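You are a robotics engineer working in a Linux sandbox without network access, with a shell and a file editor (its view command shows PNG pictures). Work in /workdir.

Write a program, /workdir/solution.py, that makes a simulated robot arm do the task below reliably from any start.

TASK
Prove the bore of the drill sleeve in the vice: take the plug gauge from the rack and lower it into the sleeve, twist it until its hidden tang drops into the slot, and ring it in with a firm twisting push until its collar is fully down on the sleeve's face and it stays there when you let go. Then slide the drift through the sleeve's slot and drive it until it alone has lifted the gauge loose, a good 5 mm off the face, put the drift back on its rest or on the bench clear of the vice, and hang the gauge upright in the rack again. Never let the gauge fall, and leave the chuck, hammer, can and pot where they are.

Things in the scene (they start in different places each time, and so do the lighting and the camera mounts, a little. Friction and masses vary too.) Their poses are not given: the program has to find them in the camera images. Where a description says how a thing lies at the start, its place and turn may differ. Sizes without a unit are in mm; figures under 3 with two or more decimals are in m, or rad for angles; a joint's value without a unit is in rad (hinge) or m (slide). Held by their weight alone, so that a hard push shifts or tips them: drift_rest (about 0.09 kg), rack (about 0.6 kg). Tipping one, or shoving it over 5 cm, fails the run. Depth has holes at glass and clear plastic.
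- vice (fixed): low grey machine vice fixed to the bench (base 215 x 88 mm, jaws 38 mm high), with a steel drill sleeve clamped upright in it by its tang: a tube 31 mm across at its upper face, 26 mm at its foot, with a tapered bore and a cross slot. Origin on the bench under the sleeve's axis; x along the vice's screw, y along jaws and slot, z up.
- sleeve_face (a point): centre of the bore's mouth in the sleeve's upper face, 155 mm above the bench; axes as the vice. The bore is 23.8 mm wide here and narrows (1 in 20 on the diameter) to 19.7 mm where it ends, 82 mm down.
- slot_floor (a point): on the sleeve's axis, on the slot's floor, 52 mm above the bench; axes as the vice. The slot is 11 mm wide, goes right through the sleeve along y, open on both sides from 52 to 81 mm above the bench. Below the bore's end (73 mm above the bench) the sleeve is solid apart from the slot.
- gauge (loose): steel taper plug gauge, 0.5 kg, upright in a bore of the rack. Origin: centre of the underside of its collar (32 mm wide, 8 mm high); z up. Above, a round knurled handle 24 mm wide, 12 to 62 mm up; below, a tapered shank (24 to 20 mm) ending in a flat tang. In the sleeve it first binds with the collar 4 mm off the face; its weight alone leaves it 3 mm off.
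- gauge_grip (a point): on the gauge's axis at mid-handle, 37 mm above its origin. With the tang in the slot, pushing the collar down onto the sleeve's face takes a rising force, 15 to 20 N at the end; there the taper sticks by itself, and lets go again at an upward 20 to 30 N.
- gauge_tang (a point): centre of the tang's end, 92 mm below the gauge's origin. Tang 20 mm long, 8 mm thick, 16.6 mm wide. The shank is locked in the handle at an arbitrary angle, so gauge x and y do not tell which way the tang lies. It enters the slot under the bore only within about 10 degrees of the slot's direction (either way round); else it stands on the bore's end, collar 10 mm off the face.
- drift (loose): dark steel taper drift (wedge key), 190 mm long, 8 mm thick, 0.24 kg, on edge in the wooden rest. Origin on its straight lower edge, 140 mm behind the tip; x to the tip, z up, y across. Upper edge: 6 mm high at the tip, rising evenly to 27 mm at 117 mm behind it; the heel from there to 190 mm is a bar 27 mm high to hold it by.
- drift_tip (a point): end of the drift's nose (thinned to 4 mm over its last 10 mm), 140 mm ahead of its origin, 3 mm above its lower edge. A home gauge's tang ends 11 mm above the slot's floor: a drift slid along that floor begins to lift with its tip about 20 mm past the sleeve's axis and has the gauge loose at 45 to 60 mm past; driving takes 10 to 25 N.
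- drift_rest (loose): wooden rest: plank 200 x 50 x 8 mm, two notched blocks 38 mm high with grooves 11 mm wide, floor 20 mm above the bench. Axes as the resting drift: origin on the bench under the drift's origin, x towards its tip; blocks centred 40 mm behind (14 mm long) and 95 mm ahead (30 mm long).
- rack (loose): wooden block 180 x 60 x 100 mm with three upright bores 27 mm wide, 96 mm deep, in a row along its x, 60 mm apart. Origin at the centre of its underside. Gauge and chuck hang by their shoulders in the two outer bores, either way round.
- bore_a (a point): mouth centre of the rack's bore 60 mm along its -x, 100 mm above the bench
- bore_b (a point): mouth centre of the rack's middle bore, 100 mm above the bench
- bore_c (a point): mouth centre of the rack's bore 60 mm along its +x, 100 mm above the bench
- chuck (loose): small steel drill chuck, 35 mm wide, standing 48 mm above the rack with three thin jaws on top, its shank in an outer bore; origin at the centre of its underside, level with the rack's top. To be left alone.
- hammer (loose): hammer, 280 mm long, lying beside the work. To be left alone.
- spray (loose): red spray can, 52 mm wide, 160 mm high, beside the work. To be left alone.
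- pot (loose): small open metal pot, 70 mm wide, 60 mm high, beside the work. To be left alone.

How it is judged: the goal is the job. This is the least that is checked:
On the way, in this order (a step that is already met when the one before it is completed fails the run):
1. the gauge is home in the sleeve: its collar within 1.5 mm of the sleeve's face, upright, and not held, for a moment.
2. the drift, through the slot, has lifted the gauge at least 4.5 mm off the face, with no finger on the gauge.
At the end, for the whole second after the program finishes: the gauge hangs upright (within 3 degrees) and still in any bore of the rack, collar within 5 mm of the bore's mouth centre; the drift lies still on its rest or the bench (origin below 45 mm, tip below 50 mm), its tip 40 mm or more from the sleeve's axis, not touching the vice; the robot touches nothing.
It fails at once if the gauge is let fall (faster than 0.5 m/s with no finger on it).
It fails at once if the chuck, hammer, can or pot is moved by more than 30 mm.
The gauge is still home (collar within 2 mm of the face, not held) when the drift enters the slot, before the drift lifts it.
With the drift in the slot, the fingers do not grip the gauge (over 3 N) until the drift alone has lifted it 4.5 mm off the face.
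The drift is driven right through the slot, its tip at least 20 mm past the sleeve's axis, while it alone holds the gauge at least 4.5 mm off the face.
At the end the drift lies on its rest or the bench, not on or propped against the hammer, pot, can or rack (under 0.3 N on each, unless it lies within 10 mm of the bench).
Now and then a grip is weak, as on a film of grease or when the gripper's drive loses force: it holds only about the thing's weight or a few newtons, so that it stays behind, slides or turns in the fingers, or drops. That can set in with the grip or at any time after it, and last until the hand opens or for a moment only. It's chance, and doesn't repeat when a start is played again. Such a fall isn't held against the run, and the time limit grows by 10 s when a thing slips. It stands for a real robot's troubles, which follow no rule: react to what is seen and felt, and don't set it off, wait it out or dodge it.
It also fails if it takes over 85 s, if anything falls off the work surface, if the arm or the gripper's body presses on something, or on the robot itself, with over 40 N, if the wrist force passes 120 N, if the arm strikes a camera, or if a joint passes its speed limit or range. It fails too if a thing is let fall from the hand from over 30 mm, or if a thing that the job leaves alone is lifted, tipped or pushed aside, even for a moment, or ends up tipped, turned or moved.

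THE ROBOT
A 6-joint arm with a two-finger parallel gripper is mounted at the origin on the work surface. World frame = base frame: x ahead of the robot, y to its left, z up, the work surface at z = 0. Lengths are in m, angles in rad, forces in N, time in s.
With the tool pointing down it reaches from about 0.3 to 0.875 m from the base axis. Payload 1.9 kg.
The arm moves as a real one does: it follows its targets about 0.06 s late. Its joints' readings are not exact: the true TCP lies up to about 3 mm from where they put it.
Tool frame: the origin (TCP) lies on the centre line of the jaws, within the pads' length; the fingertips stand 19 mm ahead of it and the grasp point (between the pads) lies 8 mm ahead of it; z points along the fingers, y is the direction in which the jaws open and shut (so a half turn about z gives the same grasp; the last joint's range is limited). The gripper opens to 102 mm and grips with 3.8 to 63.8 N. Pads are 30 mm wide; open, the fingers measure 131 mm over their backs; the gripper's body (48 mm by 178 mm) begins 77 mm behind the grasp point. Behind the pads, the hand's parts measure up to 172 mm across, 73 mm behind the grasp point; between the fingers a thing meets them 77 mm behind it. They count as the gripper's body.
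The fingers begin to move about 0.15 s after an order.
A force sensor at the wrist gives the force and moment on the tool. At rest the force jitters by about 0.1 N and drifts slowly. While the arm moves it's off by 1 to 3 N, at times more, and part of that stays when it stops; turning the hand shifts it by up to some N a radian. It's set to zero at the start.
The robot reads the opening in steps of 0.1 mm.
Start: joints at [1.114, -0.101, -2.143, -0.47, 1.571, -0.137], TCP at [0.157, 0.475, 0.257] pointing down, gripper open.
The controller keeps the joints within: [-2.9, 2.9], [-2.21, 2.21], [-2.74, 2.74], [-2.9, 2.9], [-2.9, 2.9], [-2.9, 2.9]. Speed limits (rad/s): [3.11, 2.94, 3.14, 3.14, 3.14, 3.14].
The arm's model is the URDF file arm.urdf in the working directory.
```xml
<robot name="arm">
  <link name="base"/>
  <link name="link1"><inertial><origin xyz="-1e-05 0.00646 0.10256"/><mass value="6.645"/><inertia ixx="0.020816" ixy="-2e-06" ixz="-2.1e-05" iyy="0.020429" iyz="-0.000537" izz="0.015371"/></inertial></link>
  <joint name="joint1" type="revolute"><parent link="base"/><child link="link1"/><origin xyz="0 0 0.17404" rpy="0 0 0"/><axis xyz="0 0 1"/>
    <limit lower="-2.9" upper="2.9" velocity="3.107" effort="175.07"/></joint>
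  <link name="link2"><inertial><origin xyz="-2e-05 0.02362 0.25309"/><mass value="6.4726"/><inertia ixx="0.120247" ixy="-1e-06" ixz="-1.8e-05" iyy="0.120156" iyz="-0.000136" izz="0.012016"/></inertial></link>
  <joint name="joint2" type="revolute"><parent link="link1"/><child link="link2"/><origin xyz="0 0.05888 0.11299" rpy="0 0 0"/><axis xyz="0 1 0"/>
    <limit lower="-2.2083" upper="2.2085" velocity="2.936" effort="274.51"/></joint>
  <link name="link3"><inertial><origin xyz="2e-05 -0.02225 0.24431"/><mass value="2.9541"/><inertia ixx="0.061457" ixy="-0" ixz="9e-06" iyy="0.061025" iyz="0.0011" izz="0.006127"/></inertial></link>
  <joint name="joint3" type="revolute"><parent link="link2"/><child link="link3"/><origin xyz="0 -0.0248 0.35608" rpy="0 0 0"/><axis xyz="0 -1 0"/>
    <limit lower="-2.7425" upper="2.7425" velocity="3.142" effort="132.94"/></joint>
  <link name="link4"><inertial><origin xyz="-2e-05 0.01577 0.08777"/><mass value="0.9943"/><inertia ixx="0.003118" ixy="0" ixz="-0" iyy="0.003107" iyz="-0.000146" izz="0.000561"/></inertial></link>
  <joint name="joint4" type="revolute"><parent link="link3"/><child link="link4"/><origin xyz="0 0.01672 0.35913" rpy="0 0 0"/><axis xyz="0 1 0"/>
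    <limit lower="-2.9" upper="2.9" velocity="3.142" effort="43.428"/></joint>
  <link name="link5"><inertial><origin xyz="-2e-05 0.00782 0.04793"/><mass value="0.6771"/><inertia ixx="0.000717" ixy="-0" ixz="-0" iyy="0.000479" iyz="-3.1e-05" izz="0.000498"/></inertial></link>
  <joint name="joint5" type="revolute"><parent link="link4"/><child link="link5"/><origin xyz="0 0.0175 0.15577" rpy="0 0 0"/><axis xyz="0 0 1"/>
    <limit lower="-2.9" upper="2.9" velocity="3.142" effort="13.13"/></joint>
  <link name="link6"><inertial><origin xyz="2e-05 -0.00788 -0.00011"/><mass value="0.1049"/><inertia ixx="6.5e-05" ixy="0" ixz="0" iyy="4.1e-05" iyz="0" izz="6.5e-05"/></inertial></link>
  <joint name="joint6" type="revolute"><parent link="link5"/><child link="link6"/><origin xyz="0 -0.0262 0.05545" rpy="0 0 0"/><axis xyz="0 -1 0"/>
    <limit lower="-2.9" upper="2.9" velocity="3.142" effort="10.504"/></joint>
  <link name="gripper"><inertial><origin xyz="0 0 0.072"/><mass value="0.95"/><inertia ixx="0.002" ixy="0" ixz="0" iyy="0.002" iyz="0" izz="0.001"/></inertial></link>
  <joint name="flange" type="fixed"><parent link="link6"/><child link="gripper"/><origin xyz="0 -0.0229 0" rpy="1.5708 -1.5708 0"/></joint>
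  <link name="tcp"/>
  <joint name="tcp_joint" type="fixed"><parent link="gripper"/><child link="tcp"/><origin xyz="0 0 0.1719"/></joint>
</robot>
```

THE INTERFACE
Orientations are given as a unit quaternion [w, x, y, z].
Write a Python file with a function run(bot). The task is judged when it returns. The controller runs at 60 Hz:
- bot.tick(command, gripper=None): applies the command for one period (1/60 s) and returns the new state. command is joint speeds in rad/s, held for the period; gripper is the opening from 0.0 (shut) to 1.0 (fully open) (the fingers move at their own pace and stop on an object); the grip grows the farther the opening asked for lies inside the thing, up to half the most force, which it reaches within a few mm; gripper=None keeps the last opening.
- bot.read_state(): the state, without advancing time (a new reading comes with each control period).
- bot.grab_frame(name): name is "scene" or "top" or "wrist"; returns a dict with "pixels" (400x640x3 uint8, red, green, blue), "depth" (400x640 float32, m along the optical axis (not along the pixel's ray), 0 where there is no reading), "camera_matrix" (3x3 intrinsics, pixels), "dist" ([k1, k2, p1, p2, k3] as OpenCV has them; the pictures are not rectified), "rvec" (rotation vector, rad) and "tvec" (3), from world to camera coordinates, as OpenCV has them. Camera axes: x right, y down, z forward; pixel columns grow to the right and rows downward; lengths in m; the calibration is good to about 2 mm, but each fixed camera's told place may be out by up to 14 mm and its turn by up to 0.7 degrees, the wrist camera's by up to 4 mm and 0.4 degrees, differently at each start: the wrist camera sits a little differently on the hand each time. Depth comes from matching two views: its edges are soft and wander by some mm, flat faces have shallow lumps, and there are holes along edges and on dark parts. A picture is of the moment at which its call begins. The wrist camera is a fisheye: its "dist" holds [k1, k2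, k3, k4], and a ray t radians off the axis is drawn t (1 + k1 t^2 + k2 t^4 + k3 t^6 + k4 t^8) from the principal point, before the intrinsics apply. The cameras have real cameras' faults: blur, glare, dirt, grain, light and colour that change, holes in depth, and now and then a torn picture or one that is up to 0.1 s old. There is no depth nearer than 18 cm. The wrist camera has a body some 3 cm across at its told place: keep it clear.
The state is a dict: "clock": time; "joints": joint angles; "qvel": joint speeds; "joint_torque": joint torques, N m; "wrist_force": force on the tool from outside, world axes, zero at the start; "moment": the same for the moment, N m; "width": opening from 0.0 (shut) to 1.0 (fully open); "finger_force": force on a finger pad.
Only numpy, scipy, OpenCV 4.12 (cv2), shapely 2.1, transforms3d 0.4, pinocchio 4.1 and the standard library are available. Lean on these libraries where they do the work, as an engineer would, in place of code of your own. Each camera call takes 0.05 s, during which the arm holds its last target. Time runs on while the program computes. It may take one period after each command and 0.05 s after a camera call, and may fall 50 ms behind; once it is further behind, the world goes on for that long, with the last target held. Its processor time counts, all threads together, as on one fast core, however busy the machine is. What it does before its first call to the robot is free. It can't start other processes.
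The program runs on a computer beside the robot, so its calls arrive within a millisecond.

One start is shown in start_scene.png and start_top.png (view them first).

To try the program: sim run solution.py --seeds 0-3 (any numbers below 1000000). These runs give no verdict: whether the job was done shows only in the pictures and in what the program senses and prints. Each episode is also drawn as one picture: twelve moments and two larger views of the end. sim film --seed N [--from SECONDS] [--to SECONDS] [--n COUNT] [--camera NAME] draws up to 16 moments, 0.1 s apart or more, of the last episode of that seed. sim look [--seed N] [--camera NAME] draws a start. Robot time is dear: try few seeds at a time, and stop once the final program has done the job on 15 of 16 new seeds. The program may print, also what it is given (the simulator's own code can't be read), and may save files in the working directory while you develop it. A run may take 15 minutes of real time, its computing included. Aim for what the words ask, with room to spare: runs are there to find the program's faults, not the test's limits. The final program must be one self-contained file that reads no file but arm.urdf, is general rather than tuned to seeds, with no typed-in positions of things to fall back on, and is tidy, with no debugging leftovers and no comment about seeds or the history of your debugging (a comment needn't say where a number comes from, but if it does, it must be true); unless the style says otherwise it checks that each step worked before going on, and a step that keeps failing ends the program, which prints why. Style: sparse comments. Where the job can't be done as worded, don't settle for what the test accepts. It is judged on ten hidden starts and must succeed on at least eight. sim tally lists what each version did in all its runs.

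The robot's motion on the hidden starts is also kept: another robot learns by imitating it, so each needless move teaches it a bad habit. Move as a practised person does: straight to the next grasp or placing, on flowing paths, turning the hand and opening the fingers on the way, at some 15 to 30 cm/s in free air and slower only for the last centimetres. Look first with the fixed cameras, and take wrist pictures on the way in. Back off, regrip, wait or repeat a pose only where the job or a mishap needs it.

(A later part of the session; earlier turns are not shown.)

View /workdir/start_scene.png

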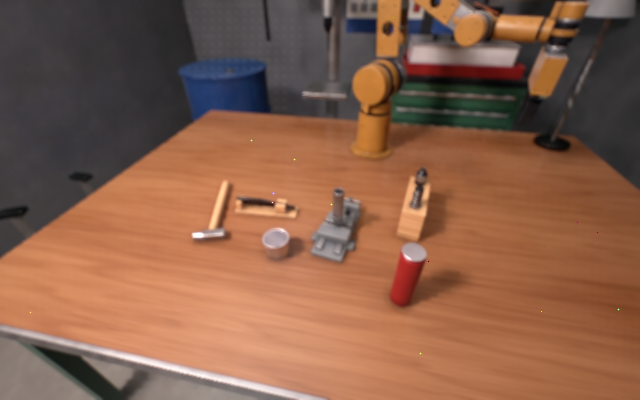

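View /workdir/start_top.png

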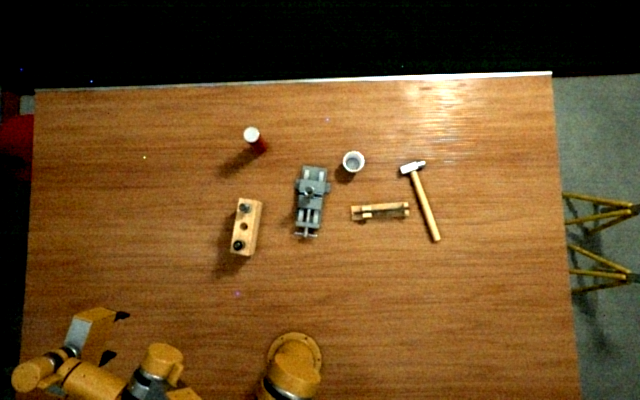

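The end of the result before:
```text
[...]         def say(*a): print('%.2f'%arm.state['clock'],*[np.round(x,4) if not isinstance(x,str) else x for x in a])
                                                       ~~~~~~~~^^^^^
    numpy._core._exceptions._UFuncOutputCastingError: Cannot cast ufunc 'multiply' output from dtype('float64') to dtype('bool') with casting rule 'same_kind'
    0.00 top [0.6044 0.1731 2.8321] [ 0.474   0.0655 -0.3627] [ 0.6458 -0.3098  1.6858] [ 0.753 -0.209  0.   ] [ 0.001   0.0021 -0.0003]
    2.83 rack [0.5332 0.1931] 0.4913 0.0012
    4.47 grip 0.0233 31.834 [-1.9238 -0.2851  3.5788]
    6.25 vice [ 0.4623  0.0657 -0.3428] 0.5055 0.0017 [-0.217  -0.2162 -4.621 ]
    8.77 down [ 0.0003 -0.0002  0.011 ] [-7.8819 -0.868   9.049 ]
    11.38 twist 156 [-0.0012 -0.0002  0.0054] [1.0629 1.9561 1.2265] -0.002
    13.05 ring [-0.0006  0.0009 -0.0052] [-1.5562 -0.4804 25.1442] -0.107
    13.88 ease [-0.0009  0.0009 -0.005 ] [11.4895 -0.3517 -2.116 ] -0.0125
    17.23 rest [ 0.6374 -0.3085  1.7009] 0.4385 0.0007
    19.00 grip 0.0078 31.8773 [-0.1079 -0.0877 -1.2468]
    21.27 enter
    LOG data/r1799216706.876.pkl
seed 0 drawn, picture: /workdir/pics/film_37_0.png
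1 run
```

```bash
cd /workdir; cat > dev/plot.py <<'E'
import numpy as np,pickle,sys,cv2,pinocchio as pin
m=pin.buildModelFromUrdf('arm.urdf');dd=m.createData();fid=m.getFrameId('tcp')
def fk(q): pin.framesForwardKinematics(m,dd,q); return dd.oMf[fid].copy()
def load(p):
    S,F=pickle.load(open(p,'rb')); g=lambda k:np.array([s[2][k] for s in S])
    q=g('joints'); qt=q[0]+np.cumsum([s[0] for s in S],0)/60
    M=[fk(x) for x in q]
    return dict(t=g('clock'),p=np.array([x.translation for x in M])*1e3,pt=np.array([fk(x).translation for x in qt])*1e3,yaw=np.unwrap([np.arctan2(*x.rotation[1::-1,0]) for x in M]),f=g('wrist_force'),m=g('moment'),w=g('width')*102,ff=g('finger_force'),F=F)
def plot(t,rows,W=1500,H=190):
    out=[]
    for name,Y in rows:
        Y=np.asarray(Y).reshape(len(t),-1); im=np.full((H,W,3),255,np.uint8); lo,hi=Y.min(),Y.max()+1e-6
        X=((t-t[0])/(t[-1]-t[0])*(W-70)+60)
        st=10**np.floor(np.log10((hi-lo)/2)); st*= 1 if (hi-lo)/st<8 else 2 if (hi-lo)/st<15 else 5
        for y in np.arange(np.ceil(lo/st)*st,hi,st):
            yy=int(H-8-(y-lo)/(hi-lo)*(H-16)); cv2.line(im,(55,yy),(W,yy),(220,)*3); cv2.putText(im,'%.4g'%round(y,6),(2,yy+4),0,.4,(0,0,0))
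        ts=.5 if t[-1]-t[0]<14 else 2
        for x in np.arange(np.ceil(t[0]/ts)*ts,t[-1],ts):
            xx=int(np.interp(x,t,X)); cv2.line(im,(xx,0),(xx,H),(220,)*3); cv2.putText(im,'%g'%x,(xx,H-2),0,.35,(0,0,0))
        for k in range(Y.shape[1]):
            cv2.polylines(im,[np.c_[X,H-8-(Y[:,k]-lo)/(hi-lo)*(H-16)].astype(np.int32)],False,[(0,0,220),(0,150,0),(220,0,0)][k],1,cv2.LINE_AA)
        cv2.putText(im,name,(70,14),0,.5,(0,0,0)); im[-1]=0; out.append(im)
    return np.vstack(out)
if __name__=='__main__':
    D=load(sys.argv[1]); a,b=map(float,sys.argv[2:4]); k=(D['t']>a)&(D['t']<b); D={n:v[k] for n,v in D.items() if n!='F'}
    cv2.imwrite(sys.argv[4] if len(sys.argv)>4 else 'a.png',plot(D['t'],[('xy',D['p'][:,:2]-D['p'][-1,:2]),('z, target',np.c_[D['p'][:,2],D['pt'][:,2]]),('force',D['f']),('moment',D['m']),('yaw',D['yaw']),('width, ff',np.c_[D['w'],D['ff']])]))
E
python3 dev/plot.py data/r1799216706.876.pkl 8.3 14.3; python3 dev/plot.py data/r1799216706.876.pkl 21.2 25 b.png;python3 dev/plot.py data/r1799216706.876.pkl 2.8 8.6 c.png
```

View /workdir/a.png

View /workdir/b.png

View /workdir/c.png

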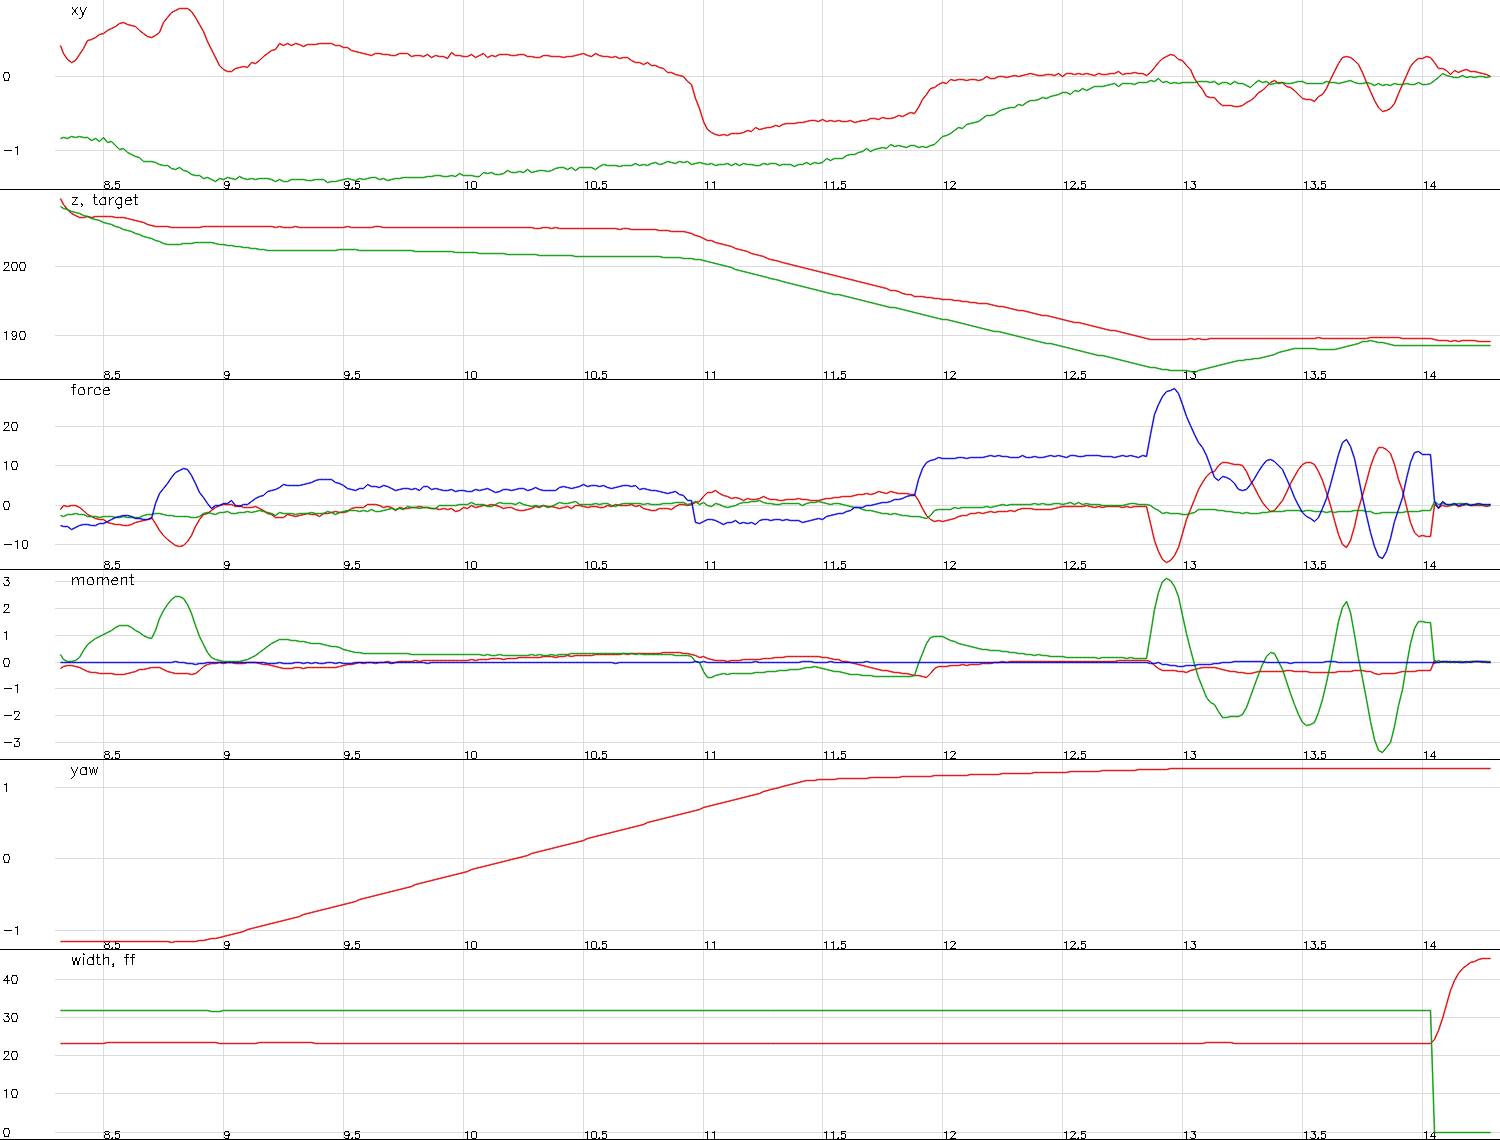

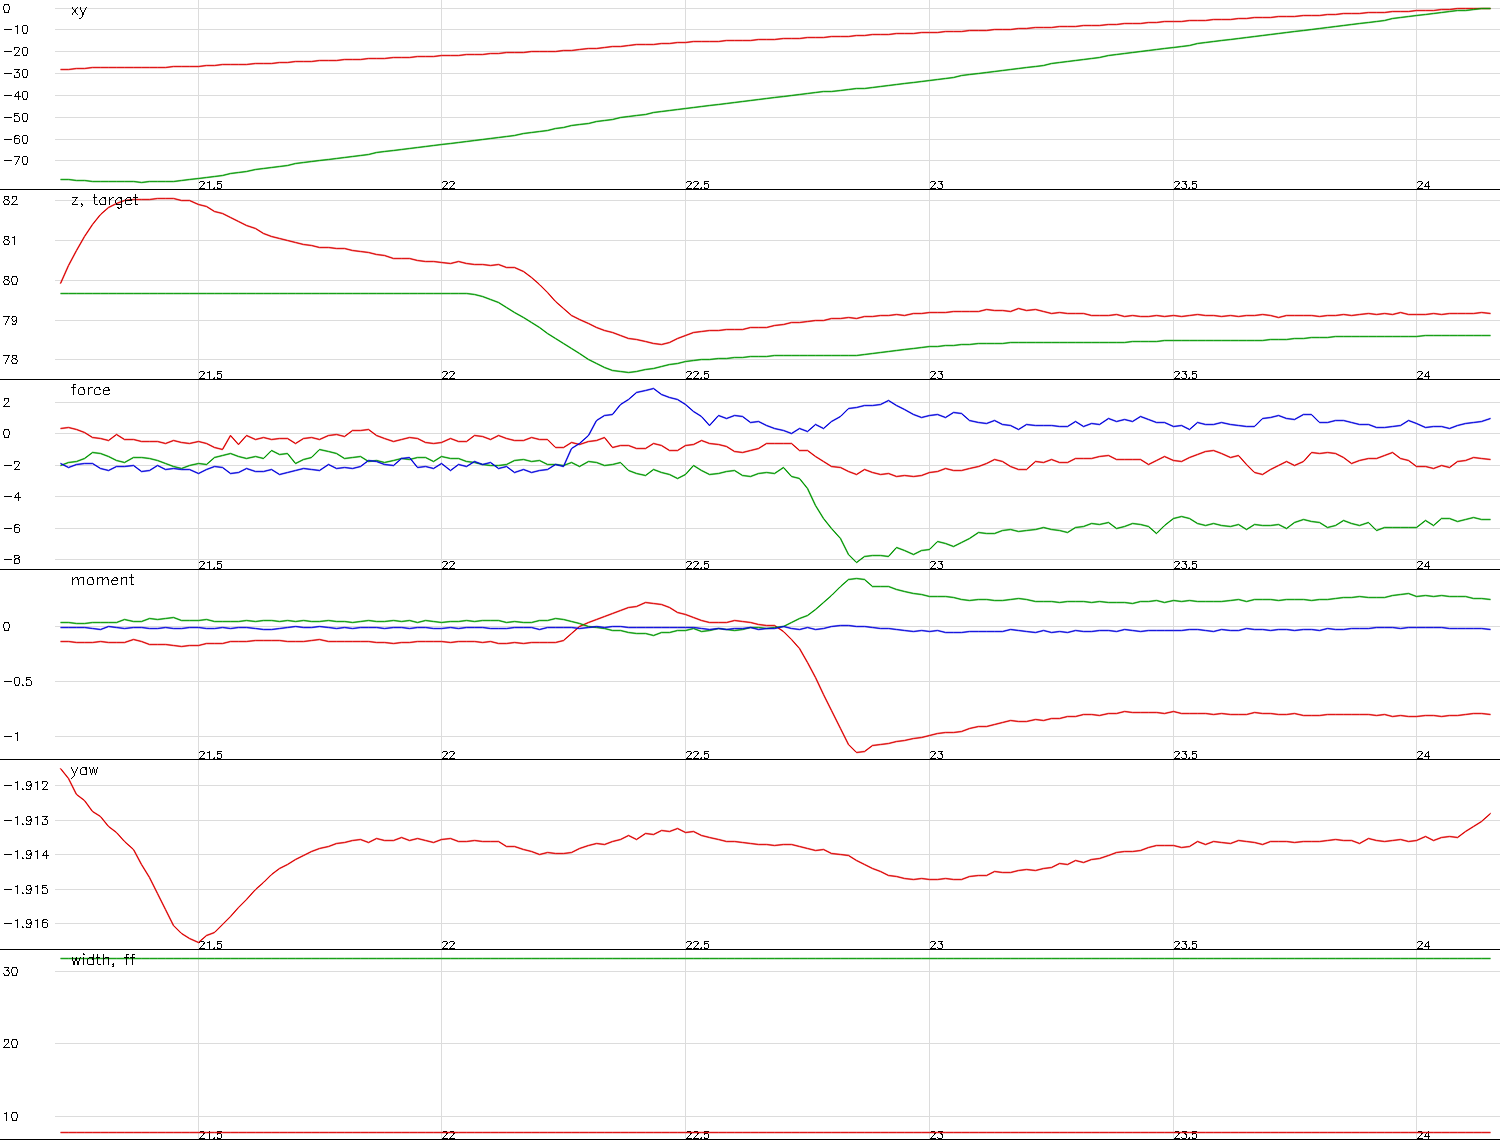

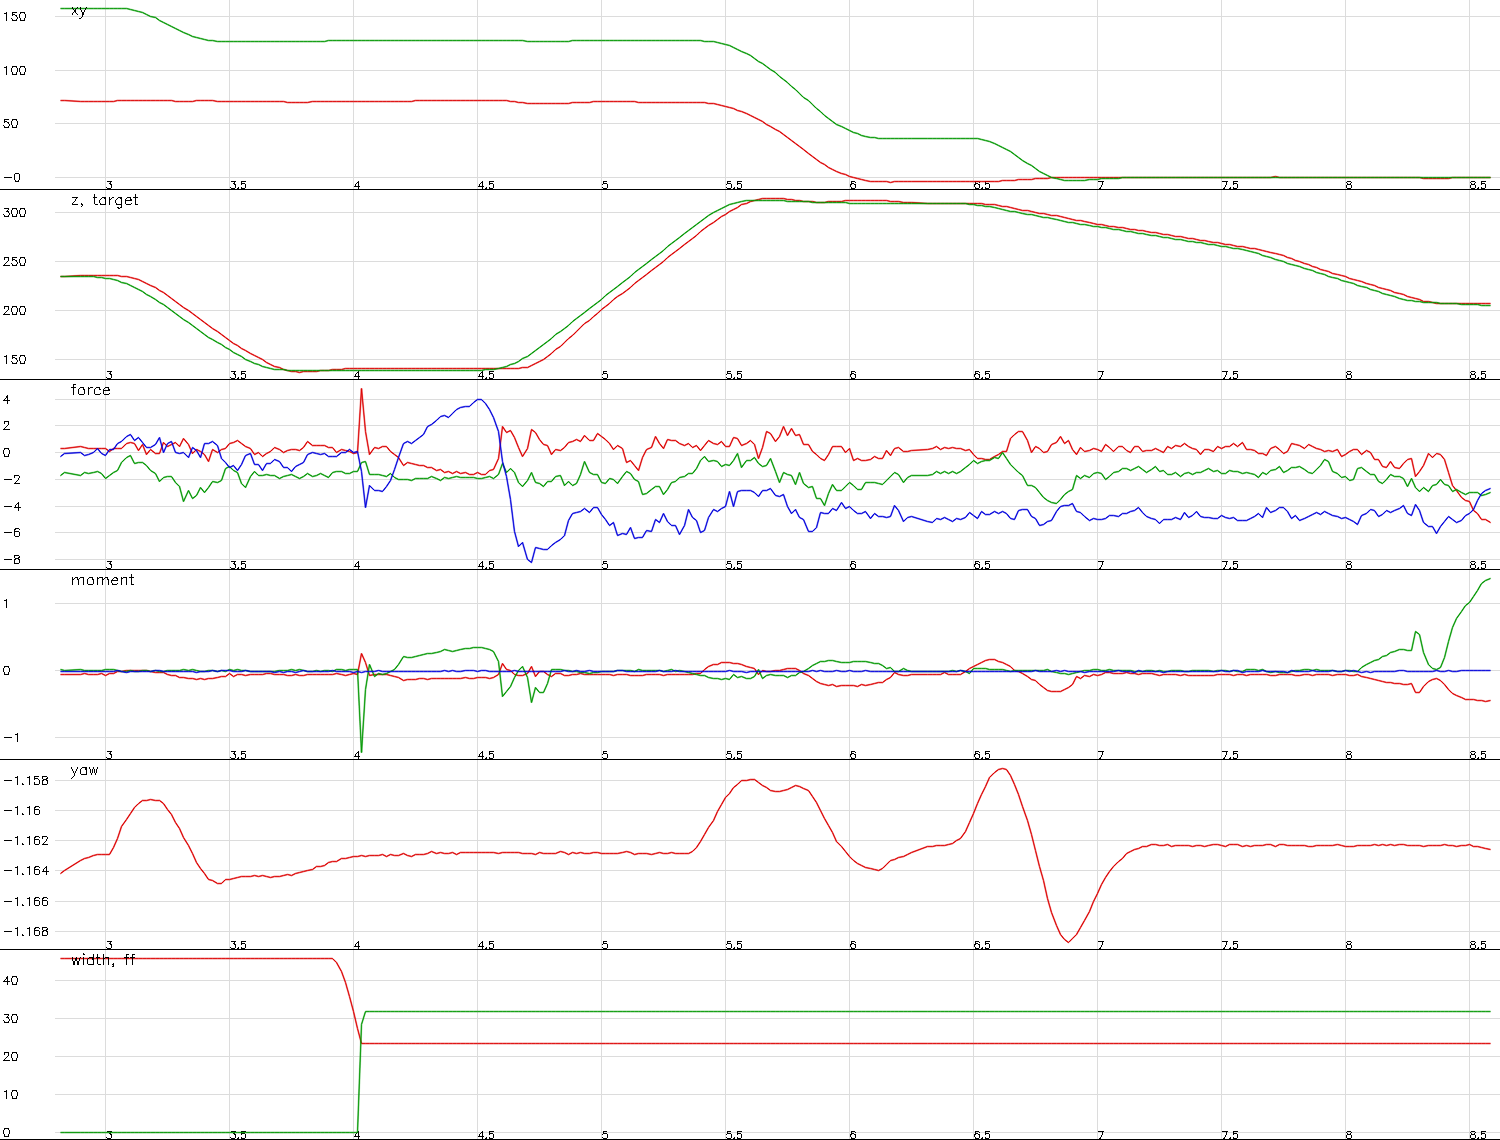

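```bash
cd /workdir; sim film --seed 0 --from 10.6 --to 14.2 --n 12 --camera wrist; cat > dev/a1.py <<'E'
from plot import *
np.set_printoptions(precision=3,suppress=True,linewidth=170)
D=load(sys.argv[1]);a,b=map(float,sys.argv[2:4])
for i in np.where((D['t']>a)&(D['t']<b))[0][::int(sys.argv[4])]: print('%.2f'%D['t'][i],D['p'][i].round(1),(D['pt'][i]-D['p'][i]).round(1),'%.3f'%D['yaw'][i],D['f'][i].round(1),D['m'][i],'%.1f'%D['w'][i])
E
python3 dev/a1.py data/r1799216706.876.pkl 10.6 14.5 4
```

```text
picture: /workdir/pics/part_0_0.png
10.62 [462.   65.5 205.4] [-2.9 -0.  -4. ] 0.370 [-0.3 -0.   4.3] [ 0.263  0.311 -0.018] 23.3
10.68 [462.   65.5 205.4] [-2.9 -0.  -4. ] 0.430 [-0.1  0.5  5. ] [ 0.283  0.309 -0.024] 23.3
10.75 [461.9  65.5 205.3] [-2.8  0.  -3.8] 0.490 [-0.7  0.1  4.3] [ 0.314  0.3   -0.026] 23.3
10.82 [461.8  65.5 205.2] [-2.8  0.1 -3.9] 0.550 [-0.8  0.1  3.5] [ 0.335  0.289 -0.031] 23.3
10.88 [461.7  65.5 205.1] [-2.7  0.1 -3.8] 0.610 [-0.5  0.8  3.3] [ 0.35   0.262 -0.022] 23.3
10.95 [461.6  65.5 204.8] [-2.6  0.2 -3.7] 0.669 [0.1 0.4 1.3] [ 0.296  0.215 -0.019] 23.3
11.02 [461.   65.5 203.8] [-2.   0.2 -3.1] 0.729 [ 3.3  0.  -3.7] [ 0.145 -0.577 -0.017] 23.3
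11.08 [460.9  65.5 203.2] [-1.8  0.3 -3.1] 0.789 [ 2.3 -0.4 -4.8] [ 0.039 -0.443 -0.012] 23.3
11.15 [460.9  65.5 202.5] [-1.8  0.3 -3. ] 0.849 [ 1.6  0.3 -4.5] [ 0.057 -0.422 -0.01 ] 23.3
11.22 [461.   65.5 201.7] [-1.8  0.4 -2.9] 0.909 [ 1.4  1.  -5. ] [ 0.098 -0.403  0.002] 23.3
11.28 [461.   65.5 201.1] [-1.8  0.4 -2.8] 0.969 [ 1.5  0.5 -3.8] [ 0.144 -0.356 -0.016] 23.3
11.35 [461.1  65.5 200.4] [-1.8  0.5 -2.8] 1.029 [ 1.3  0.5 -3.6] [ 0.191 -0.301 -0.02 ] 23.3
11.42 [461.1  65.5 199.8] [-1.8  0.6 -2.7] 1.087 [ 1.4 -0.  -4.4] [ 0.211 -0.249  0.014] 23.3
11.48 [461.1  65.5 199.3] [-1.8  0.6 -2.7] 1.109 [ 1.3  0.9 -3.5] [ 0.208 -0.191 -0.018] 23.3
11.55 [461.1  65.6 198.7] [-1.7  0.6 -2.7] 1.119 [ 2.   0.4 -2.3] [ 0.086 -0.346 -0.005] 23.3
11.62 [461.1  65.6 198.1] [-1.7  0.6 -2.6] 1.126 [ 2.2 -0.4 -1.5] [-0.018 -0.454 -0.012] 23.3
11.68 [461.1  65.7 197.5] [-1.7  0.5 -2.6] 1.133 [ 2.9 -1.3 -0.1] [-0.162 -0.51   0.002] 23.3
11.75 [461.2  65.7 196.9] [-1.6  0.5 -2.5] 1.140 [ 3.2 -2.2  0.6] [-0.308 -0.556 -0.006] 23.3
11.82 [461.2  65.7 196.3] [-1.5  0.5 -2.5] 1.147 [ 3.  -2.5  1.4] [-0.399 -0.546 -0.015] 23.3
11.88 [461.2  65.8 195.7] [-1.5  0.4 -2.4] 1.154 [ 2.8 -3.   2.5] [-0.489 -0.516 -0.015] 23.3
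11.95 [461.6  65.7 195.5] [-1.8  0.4 -2.7] 1.161 [-3.6 -2.6 11.3] [-0.439  0.914 -0.025] 23.3
12.02 [461.6  65.9 195.2] [-2.   0.3 -2.9] 1.167 [-3.9 -1.1 11.7] [-0.15   0.878 -0.015] 23.3
12.08 [461.7  66.  195. ] [-2.3  0.2 -3.2] 1.174 [-2.7 -0.7 12. ] [-0.11   0.643 -0.024] 23.3
12.15 [461.7  66.1 194.7] [-2.4  0.1 -3.5] 1.181 [-1.8 -0.6 12.2] [-0.077  0.514 -0.033] 23.3
12.22 [461.7  66.2 194.3] [-2.5  0.1 -3.7] 1.188 [-1.8 -0.3 12.4] [-0.033  0.424 -0.015] 23.3
12.28 [461.7  66.3 193.9] [-2.6  0.  -3.8] 1.194 [-1.4  0.1 12.2] [ 0.005  0.373 -0.016] 23.3
12.35 [461.7  66.3 193.5] [-2.6 -0.  -3.9] 1.201 [-0.8  0.2 12.2] [ 0.02   0.291 -0.013] 23.3
12.42 [461.7  66.4 193. ] [-2.7 -0.  -3.9] 1.208 [-1.2  0.4 12.2] [ 0.029  0.249 -0.01 ] 23.3
12.48 [461.8  66.4 192.5] [-2.7 -0.  -3.9] 1.215 [-0.7  0.3 12.5] [ 0.015  0.21  -0.012] 23.3
12.55 [461.8  66.5 192. ] [-2.7 -0.  -3.9] 1.221 [-0.4  0.2 12.6] [ 0.013  0.165 -0.017] 23.3
12.62 [461.8  66.5 191.5] [-2.8 -0.  -4. ] 1.228 [-0.4  0.1 12.6] [ 0.013  0.165 -0.017] 23.3
12.68 [461.8  66.6 190.9] [-2.8 -0.  -4. ] 1.235 [-0.4 -0.1 12.2] [ 0.011  0.155 -0.019] 23.3
12.75 [461.8  66.6 190.4] [-2.8 -0.1 -4. ] 1.241 [-0.7 -0.  12.6] [ 0.051  0.162 -0.008] 23.3
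12.82 [461.8  66.6 189.9] [-2.8 -0.  -4. ] 1.248 [-0.3  0.1 12.1] [ 0.053  0.142 -0.004] 23.3
12.88 [461.8  66.6 189.5] [-2.9 -0.  -4.1] 1.254 [-9.1 -0.8 22.8] [-0.149  1.966 -0.041] 23.3
12.95 [462.   66.6 189.5] [-3.7  0.  -4.4] 1.261 [-13.9  -2.1  28.9] [-0.329  3.033 -0.113] 23.3
13.02 [461.9  66.6 189.5] [-4.4 -0.  -4.6] 1.267 [-3.8 -2.4 22.5] [-0.373  1.066 -0.141] 23.3
13.08 [461.6  66.6 189.5] [-4.2 -0.  -4.4] 1.274 [ 5.8 -1.2 14.5] [-0.203 -0.952 -0.093] 23.3
13.15 [461.4  66.6 189.6] [-3.6  0.  -3.8] 1.273 [10.1 -1.5  6.3] [-0.245 -1.856 -0.06 ] 23.4
13.22 [461.3  66.6 189.6] [-2.9 -0.  -3.4] 1.269 [10.3 -1.9  5.4] [-0.371 -2.049  0.006] 23.3
13.28 [461.4  66.5 189.6] [-2.2  0.  -3. ] 1.268 [ 6.4 -2.2  5.3] [-0.418 -1.284  0.016] 23.3
13.35 [461.6  66.6 189.5] [-2.  -0.1 -2.5] 1.268 [-0.7 -1.8 11.3] [-0.348  0.213 -0.001] 23.3
13.42 [461.6  66.6 189.6] [-2.1 -0.1 -1.9] 1.270 [ 1.3 -1.5  9.1] [-0.344 -0.262 -0.036] 23.3
13.48 [461.5  66.6 189.6] [-1.8 -0.1 -1.5] 1.270 [ 8.9 -1.4 -0.2] [-0.356 -1.953 -0.036] 23.3
13.55 [461.4  66.6 189.7] [-1.  -0.  -1.5] 1.269 [10.2 -1.6 -4.2] [-0.39  -2.249 -0.014] 23.3
13.62 [461.7  66.6 189.6] [-0.7 -0.1 -1.6] 1.268 [-0.2 -1.7  5.2] [-0.396 -0.057  0.009] 23.3
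13.68 [462.   66.6 189.5] [-1.2 -0.1 -1.1] 1.268 [-10.8  -1.6  16.5] [-0.344  2.255 -0.001] 23.3
13.75 [461.8  66.6 189.6] [-1.6 -0.1 -0.5] 1.268 [ 2.4 -1.4  2. ] [-0.327 -0.627 -0.024] 23.3
13.82 [461.3  66.6 189.8] [-0.8 -0.1 -0.7] 1.269 [ 14.7  -2.1 -13.1] [-0.463 -3.31  -0.033] 23.3
13.88 [461.4  66.6 189.7] [-0.1 -0.1 -1.2] 1.269 [10.2 -1.9 -4.2] [-0.434 -2.424 -0.021] 23.3
13.95 [461.9  66.6 189.6] [-0.6 -0.1 -1. ] 1.268 [-4.4 -1.5 10.9] [-0.351  0.708 -0.008] 23.3
14.02 [462.   66.6 189.6] [-0.7 -0.1 -1. ] 1.268 [-7.8 -1.5 12.7] [-0.334  1.494 -0.02 ] 23.3
14.08 [461.8  66.7 189.4] [-0.5 -0.2 -0.8] 1.268 [-0.   0.3  0.8] [ 0.022 -0.001  0.006] 29.9
14.15 [461.8  66.7 189.2] [-0.5 -0.2 -0.7] 1.267 [-0.2  0.4 -0. ] [ 0.006  0.022 -0.01 ] 41.7
14.22 [461.8  66.7 189.3] [-0.5 -0.2 -0.7] 1.267 [-0.1  0.1  0.2] [0.006 0.007 0.005] 44.9
14.28 [461.7  66.7 189.2] [-0.4 -0.2 -0.6] 1.267 [-0.1  0.2  0.1] [-0.001  0.005 -0.005] 45.8
14.35 [461.7  66.7 189.2] [-0.4 -0.2 -0.6] 1.267 [-0.1  0.   0.2] [0.006 0.01  0.004] 45.9
14.42 [461.7  66.7 189.1] [-0.4 -0.2 -0.5] 1.267 [-0.   0.3  0.2] [ 0.002  0.012 -0.009] 46.0
14.48 [461.5  66.7 188.9] [-0.2 -0.2  0.9] 1.267 [0.  0.2 0.4] [ 0.004 -0.009  0.009] 46.0
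```

View /workdir/pics/part_0_0.png

```bash
cd /workdir; python3 dev/a1.py data/r1799216706.876.pkl 8.0 10.6 5;python3 dev/a1.py data/r1799216706.876.pkl 3.5 4.7 4; python3 dev/a1.py data/r1799216706.876.pkl 16.8 19.2 6
```

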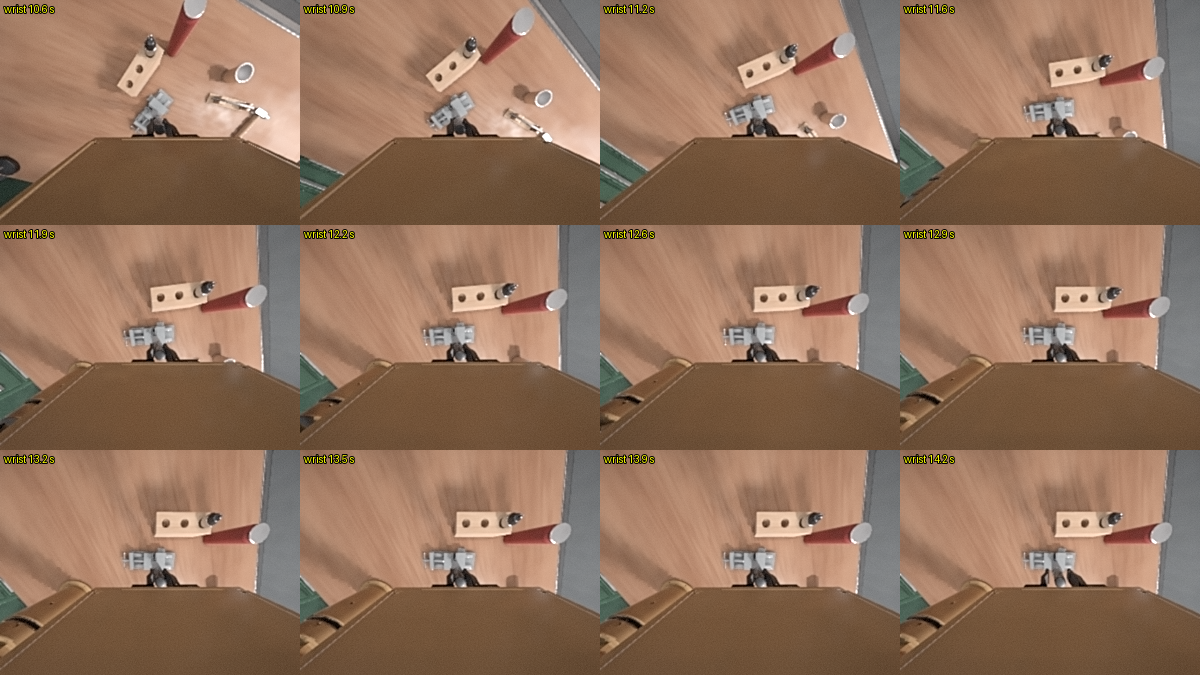

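```text
8.02 [462.6  65.9 233.3] [-0.4 -0.2 -4.6] -1.162 [ 0.1 -2.1 -5. ] [-0.073 -0.006 -0.017] 23.3
8.10 [462.6  65.8 226.8] [-0.4 -0.1 -4.8] -1.162 [ 0.  -1.7 -4.3] [-0.124  0.122 -0.026] 23.3
8.18 [462.6  65.9 220.2] [-0.4 -0.2 -4.8] -1.162 [-0.7 -1.6 -4.5] [-0.177  0.261 -0.013] 23.3
8.27 [462.5  65.9 213.5] [-0.3 -0.2 -3.5] -1.162 [-0.4 -1.9 -4.7] [-0.196  0.302 -0.017] 23.3
8.35 [462.   65.8 208.2] [ 0.3 -0.1 -0. ] -1.162 [-0.4 -2.5 -5.5] [-0.141  0.03  -0.02 ] 23.3
8.43 [462.2  65.9 207.2] [ 0.  -0.1  0. ] -1.162 [-2.5 -2.9 -5. ] [-0.354  0.644 -0.017] 23.3
8.52 [462.3  65.8 207.2] [-0.2 -0.1 -1. ] -1.162 [-4.4 -3.  -4.2] [-0.436  1.11  -0.007] 23.4
8.60 [462.4  65.7 206.9] [-0.6 -0.1 -1.7] -1.163 [-5.1 -3.1 -2.7] [-0.413  1.348 -0.011] 23.4
8.68 [462.3  65.5 206.1] [-0.8 -0.1 -1.9] -1.163 [-3.5 -2.4 -3.7] [-0.229  0.934 -0.008] 23.4
8.77 [462.5  65.5 205.7] [-1.3 -0.  -2.5] -1.163 [-8.6 -2.6  5.6] [-0.344  2.133 -0.013] 23.4
8.85 [462.7  65.4 205.6] [-2.2 -0.1 -2.3] -1.160 [-9.2 -3.   9.1] [-0.445  2.15  -0.045] 23.4
8.93 [462.2  65.3 205.7] [-2.4 -0.1 -2.3] -1.131 [-2.  -1.8  0.4] [-0.107  0.367 -0.033] 23.4
9.02 [461.8  65.3 205.8] [-2.  -0.1 -2.7] -1.068 [ 0.1 -1.5  0.4] [-0.032  0.022 -0.019] 23.3
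9.10 [461.9  65.3 205.7] [-2.1 -0.1 -3.1] -0.995 [-0.5 -1.5  0.2] [-0.028  0.102 -0.013] 23.3
9.18 [462.   65.3 205.7] [-2.3 -0.1 -3.4] -0.920 [-2.  -1.8  3.5] [-0.095  0.592 -0.04 ] 23.4
9.27 [462.2  65.3 205.7] [-2.5 -0.1 -3.4] -0.845 [-2.5 -2.1  5.1] [-0.232  0.85  -0.046] 23.4
9.35 [462.2  65.3 205.7] [-2.7 -0.1 -3.4] -0.770 [-2.2 -2.   5.5] [-0.22  0.74 -0.03] 23.4
9.43 [462.2  65.3 205.7] [-2.8 -0.1 -3.4] -0.695 [-2.  -1.6  6.6] [-0.213  0.635 -0.033] 23.3
9.52 [462.1  65.3 205.7] [-2.8 -0.2 -3.3] -0.619 [-1.7 -1.4  4.2] [-0.111  0.441 -0.044] 23.3
9.60 [462.   65.3 205.6] [-2.7 -0.2 -3.3] -0.544 [ 0.1 -1.6  5.2] [-0.032  0.322 -0.033] 23.3
9.68 [462.   65.3 205.7] [-2.7 -0.1 -3.4] -0.470 [-0.3 -1.2  4.6] [ 0.006  0.312 -0.027] 23.3
9.77 [462.   65.3 205.7] [-2.8 -0.2 -3.4] -0.394 [-0.8 -0.5  4.2] [ 0.018  0.31  -0.034] 23.3
9.85 [462.   65.3 205.7] [-2.7 -0.2 -3.5] -0.319 [-0.7 -0.7  4.7] [ 0.057  0.298 -0.041] 23.3
9.93 [462.   65.3 205.6] [-2.7 -0.2 -3.5] -0.244 [-1.1 -0.1  3.7] [ 0.064  0.283 -0.035] 23.3
10.02 [462.   65.3 205.6] [-2.8 -0.2 -3.6] -0.170 [-0.9  0.2  3.5] [ 0.073  0.284 -0.02 ] 23.3
10.10 [462.   65.4 205.6] [-2.8 -0.2 -3.7] -0.095 [-0.1 -0.3  4.2] [ 0.103  0.264 -0.025] 23.3
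10.18 [462.   65.4 205.6] [-2.8 -0.2 -3.8] -0.020 [-0.6  0.5  3.9] [ 0.127  0.259 -0.029] 23.3
10.27 [462.   65.4 205.5] [-2.8 -0.1 -3.9] 0.055 [-1.1 -0.1  3.6] [ 0.154  0.26  -0.027] 23.3
10.35 [462.   65.4 205.6] [-2.9 -0.1 -4. ] 0.130 [-0.4 -0.5  3.7] [ 0.192  0.256 -0.03 ] 23.3
10.43 [462.   65.4 205.5] [-2.9 -0.1 -4. ] 0.205 [-0.3  0.5  4.5] [ 0.232  0.294 -0.024] 23.3
10.52 [462.   65.4 205.4] [-2.9 -0.  -4. ] 0.280 [-0.6  0.2  4.7] [ 0.251  0.332 -0.021] 23.3
3.52 [533.4 192.5 166.7] [-0.3  0.6 -8.9] -1.164 [ 0.7 -1.4 -1. ] [-0.093 -0.004 -0.016] 46.0
3.58 [533.5 192.5 156.6] [-0.4  0.6 -8.2] -1.164 [ 0.3 -1.8 -0.1] [-0.067 -0.014 -0.013] 46.0
3.65 [533.5 192.5 147.4] [-0.4  0.6 -5.4] -1.164 [-0.1 -1.6 -0.8] [-0.054 -0.024 -0.016] 46.0
3.72 [532.9 192.4 140.2] [ 0.3  0.8 -0.7] -1.164 [-0.  -1.8 -1.1] [-0.058 -0.005 -0.026] 46.0
3.78 [532.6 192.4 137.4] [0.5 0.8 1.8] -1.164 [ 0.2 -2.  -0.9] [-0.081  0.008 -0.011] 46.0
3.85 [533.1 192.7 138.3] [0.  0.4 0.8] -1.164 [ 0.5 -1.7 -0.1] [-0.065 -0.008 -0.023] 46.0
3.92 [533.5 193.  139.8] [-0.4  0.2 -0.6] -1.163 [ 0.4 -1.5 -0.3] [-0.064 -0.011 -0.007] 46.0
3.98 [533.7 193.2 140.6] [-0.5 -0.  -1.4] -1.163 [ 0.1 -1.6  0.3] [-0.066  0.015 -0.012] 35.9
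4.05 [533.7 193.2 140.7] [-0.6 -0.1 -1.6] -1.163 [ 1.5 -0.7 -4.1] [ 0.111 -0.282 -0.015] 23.3
4.12 [533.7 193.2 140.7] [-0.6 -0.1 -1.6] -1.163 [ 0.4 -1.7 -2.9] [-0.057 -0.065 -0.018] 23.3
4.18 [533.7 193.2 140.7] [-0.6 -0.1 -1.6] -1.163 [-0.4 -2.  -0.3] [-0.111  0.081 -0.018] 23.3
4.25 [533.8 193.3 140.7] [-0.7 -0.1 -1.6] -1.163 [-0.9 -1.9  0.9] [-0.132  0.201 -0.014] 23.3
4.32 [533.9 193.3 140.7] [-0.8 -0.1 -1.6] -1.163 [-1.2 -1.8  2.1] [-0.123  0.259 -0.016] 23.3
4.38 [534.  193.3 140.6] [-0.9 -0.2 -1.5] -1.163 [-1.4 -1.9  2.7] [-0.121  0.29  -0.02 ] 23.3
4.45 [534.1 193.3 140.6] [-1.  -0.2 -1.5] -1.163 [-1.5 -1.8  3.5] [-0.113  0.32  -0.003] 23.3
4.52 [534.2 193.4 140.6] [-1.1 -0.2 -1.3] -1.163 [-1.7 -2.   4. ] [-0.114  0.342 -0.006] 23.3
4.58 [534.2 193.4 140.6] [-1.1 -0.2  0.5] -1.163 [-0.5 -1.6  1.6] [-0.069  0.125 -0.012] 23.3
4.65 [533.3 193.1 140.9] [-0.1  0.   5.6] -1.163 [ 1.2 -1.5 -5.9] [-0.059 -0.107 -0.009] 23.3
16.82 [ 627.3 -213.5  166.4] [ 3.4 -6.8 -2.8] -1.313 [ 0.9 -1.7  1. ] [-0.119 -0.022 -0.02 ] 46.0
16.92 [ 633.3 -224.4  161.5] [ 1.8 -3.4 -0.6] -1.403 [ 0.4 -2.3 -0.8] [-0.115 -0.035 -0.022] 46.0
17.02 [ 636.2 -229.7  159.2] [ 0.4 -0.5  0.8] -1.447 [ 0.3 -2.3  0.1] [-0.117 -0.018 -0.018] 46.0
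17.17 [ 636.9 -230.4  160.2] [-0.3  0.1 -0.3] -1.456 [-0.1 -1.6  0.3] [-0.077  0.017 -0.027] 46.0
17.32 [ 637.1 -230.5  161.4] [-0.5  0.2 -1.5] -1.456 [ 0.1 -1.8  0.1] [-0.069  0.012 -0.018] 39.4
17.42 [ 637.1 -230.5  161.3] [-0.5 -2.  -3.2] -1.456 [-0.1 -1.4  0. ] [-0.035  0.006 -0.017] 29.4
17.52 [ 638.  -234.3  159.1] [-1.2 -7.  -8. ] -1.452 [0.3 0.1 0. ] [ 0.021  0.001 -0.023] 28.2
17.62 [ 638.6 -246.4  149.8] [ -1.6 -10.6 -11.2] -1.449 [0.7 0.2 0.6] [-0.007  0.005 -0.018] 28.0
17.72 [ 638.2 -264.9  133.8] [ -0.9 -11.4 -10.7] -1.447 [-1.6 -0.9  0.2] [-0.056 -0.009 -0.017] 28.0
17.82 [ 637.5 -285.3  116. ] [  0.1 -10.2  -9. ] -1.446 [ 0.3 -2.5 -0. ] [-0.078  0.013 -0.012] 28.0
17.92 [ 637.7 -303.8   98.8] [  0.   -4.6 -12.1] -1.445 [ 0.6 -1.4  0.6] [-0.153  0.004 -0.009] 28.0
18.02 [ 637.2 -313.5   77.5] [ 0.6  2.1 -9.4] -1.445 [-1.1 -2.4 -0.7] [-0.168 -0.004 -0.016] 28.0
18.12 [ 636.3 -313.5   58.5] [ 1.5  2.1 -4.9] -1.445 [-0.  -1.6 -0.8] [-0.073  0.008 -0.015] 28.0
18.22 [ 636.4 -312.8   46.8] [ 1.4  1.4 -1. ] -1.443 [-0.4 -2.6 -0.7] [-0.065 -0.01  -0.025] 28.0
18.32 [ 636.6 -311.9   42.5] [1.2 0.4 2.1] -1.442 [ 0.1 -1.7 -0.7] [-0.067  0.01  -0.022] 28.0
18.42 [ 638.  -312.1   44.9] [-0.2  0.6 -0.3] -1.441 [-0.2 -1.6  0.4] [-0.055  0.004 -0.01 ] 28.0
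18.52 [ 638.8 -312.2   46.8] [-1.   0.8 -2.2] -1.441 [ 0.  -1.7  0.3] [-0.071 -0.006 -0.022] 17.9
18.62 [ 638.9 -312.2   47. ] [-1.1  0.7 -2.4] -1.441 [-0.2 -1.8 -0.9] [-0.117  0.01  -0.012] 7.8
18.72 [ 638.9 -312.2   47. ] [-1.1  0.8 -2.4] -1.441 [-0.  -1.8 -1. ] [-0.119  0.015 -0.016] 7.8
18.82 [ 638.9 -312.2   47. ] [-1.1  0.8 -2.4] -1.441 [-0.  -1.8 -1.1] [-0.107  0.022 -0.013] 7.8
18.92 [ 638.9 -312.2   47. ] [-1.1  0.8 -2.4] -1.441 [-0.1 -1.8 -1.2] [-0.109  0.019 -0.029] 7.8
19.02 [ 638.9 -312.2   47. ] [-1.1  0.8 -2.4] -1.441 [ 0.  -1.9 -1.1] [-0.115  0.014 -0.006] 7.8
19.12 [ 638.9 -312.2   47. ] [-1.1  0.7 -0.4] -1.441 [-0.  -1.6 -2.3] [-0.12  -0.017 -0.013] 7.8
```

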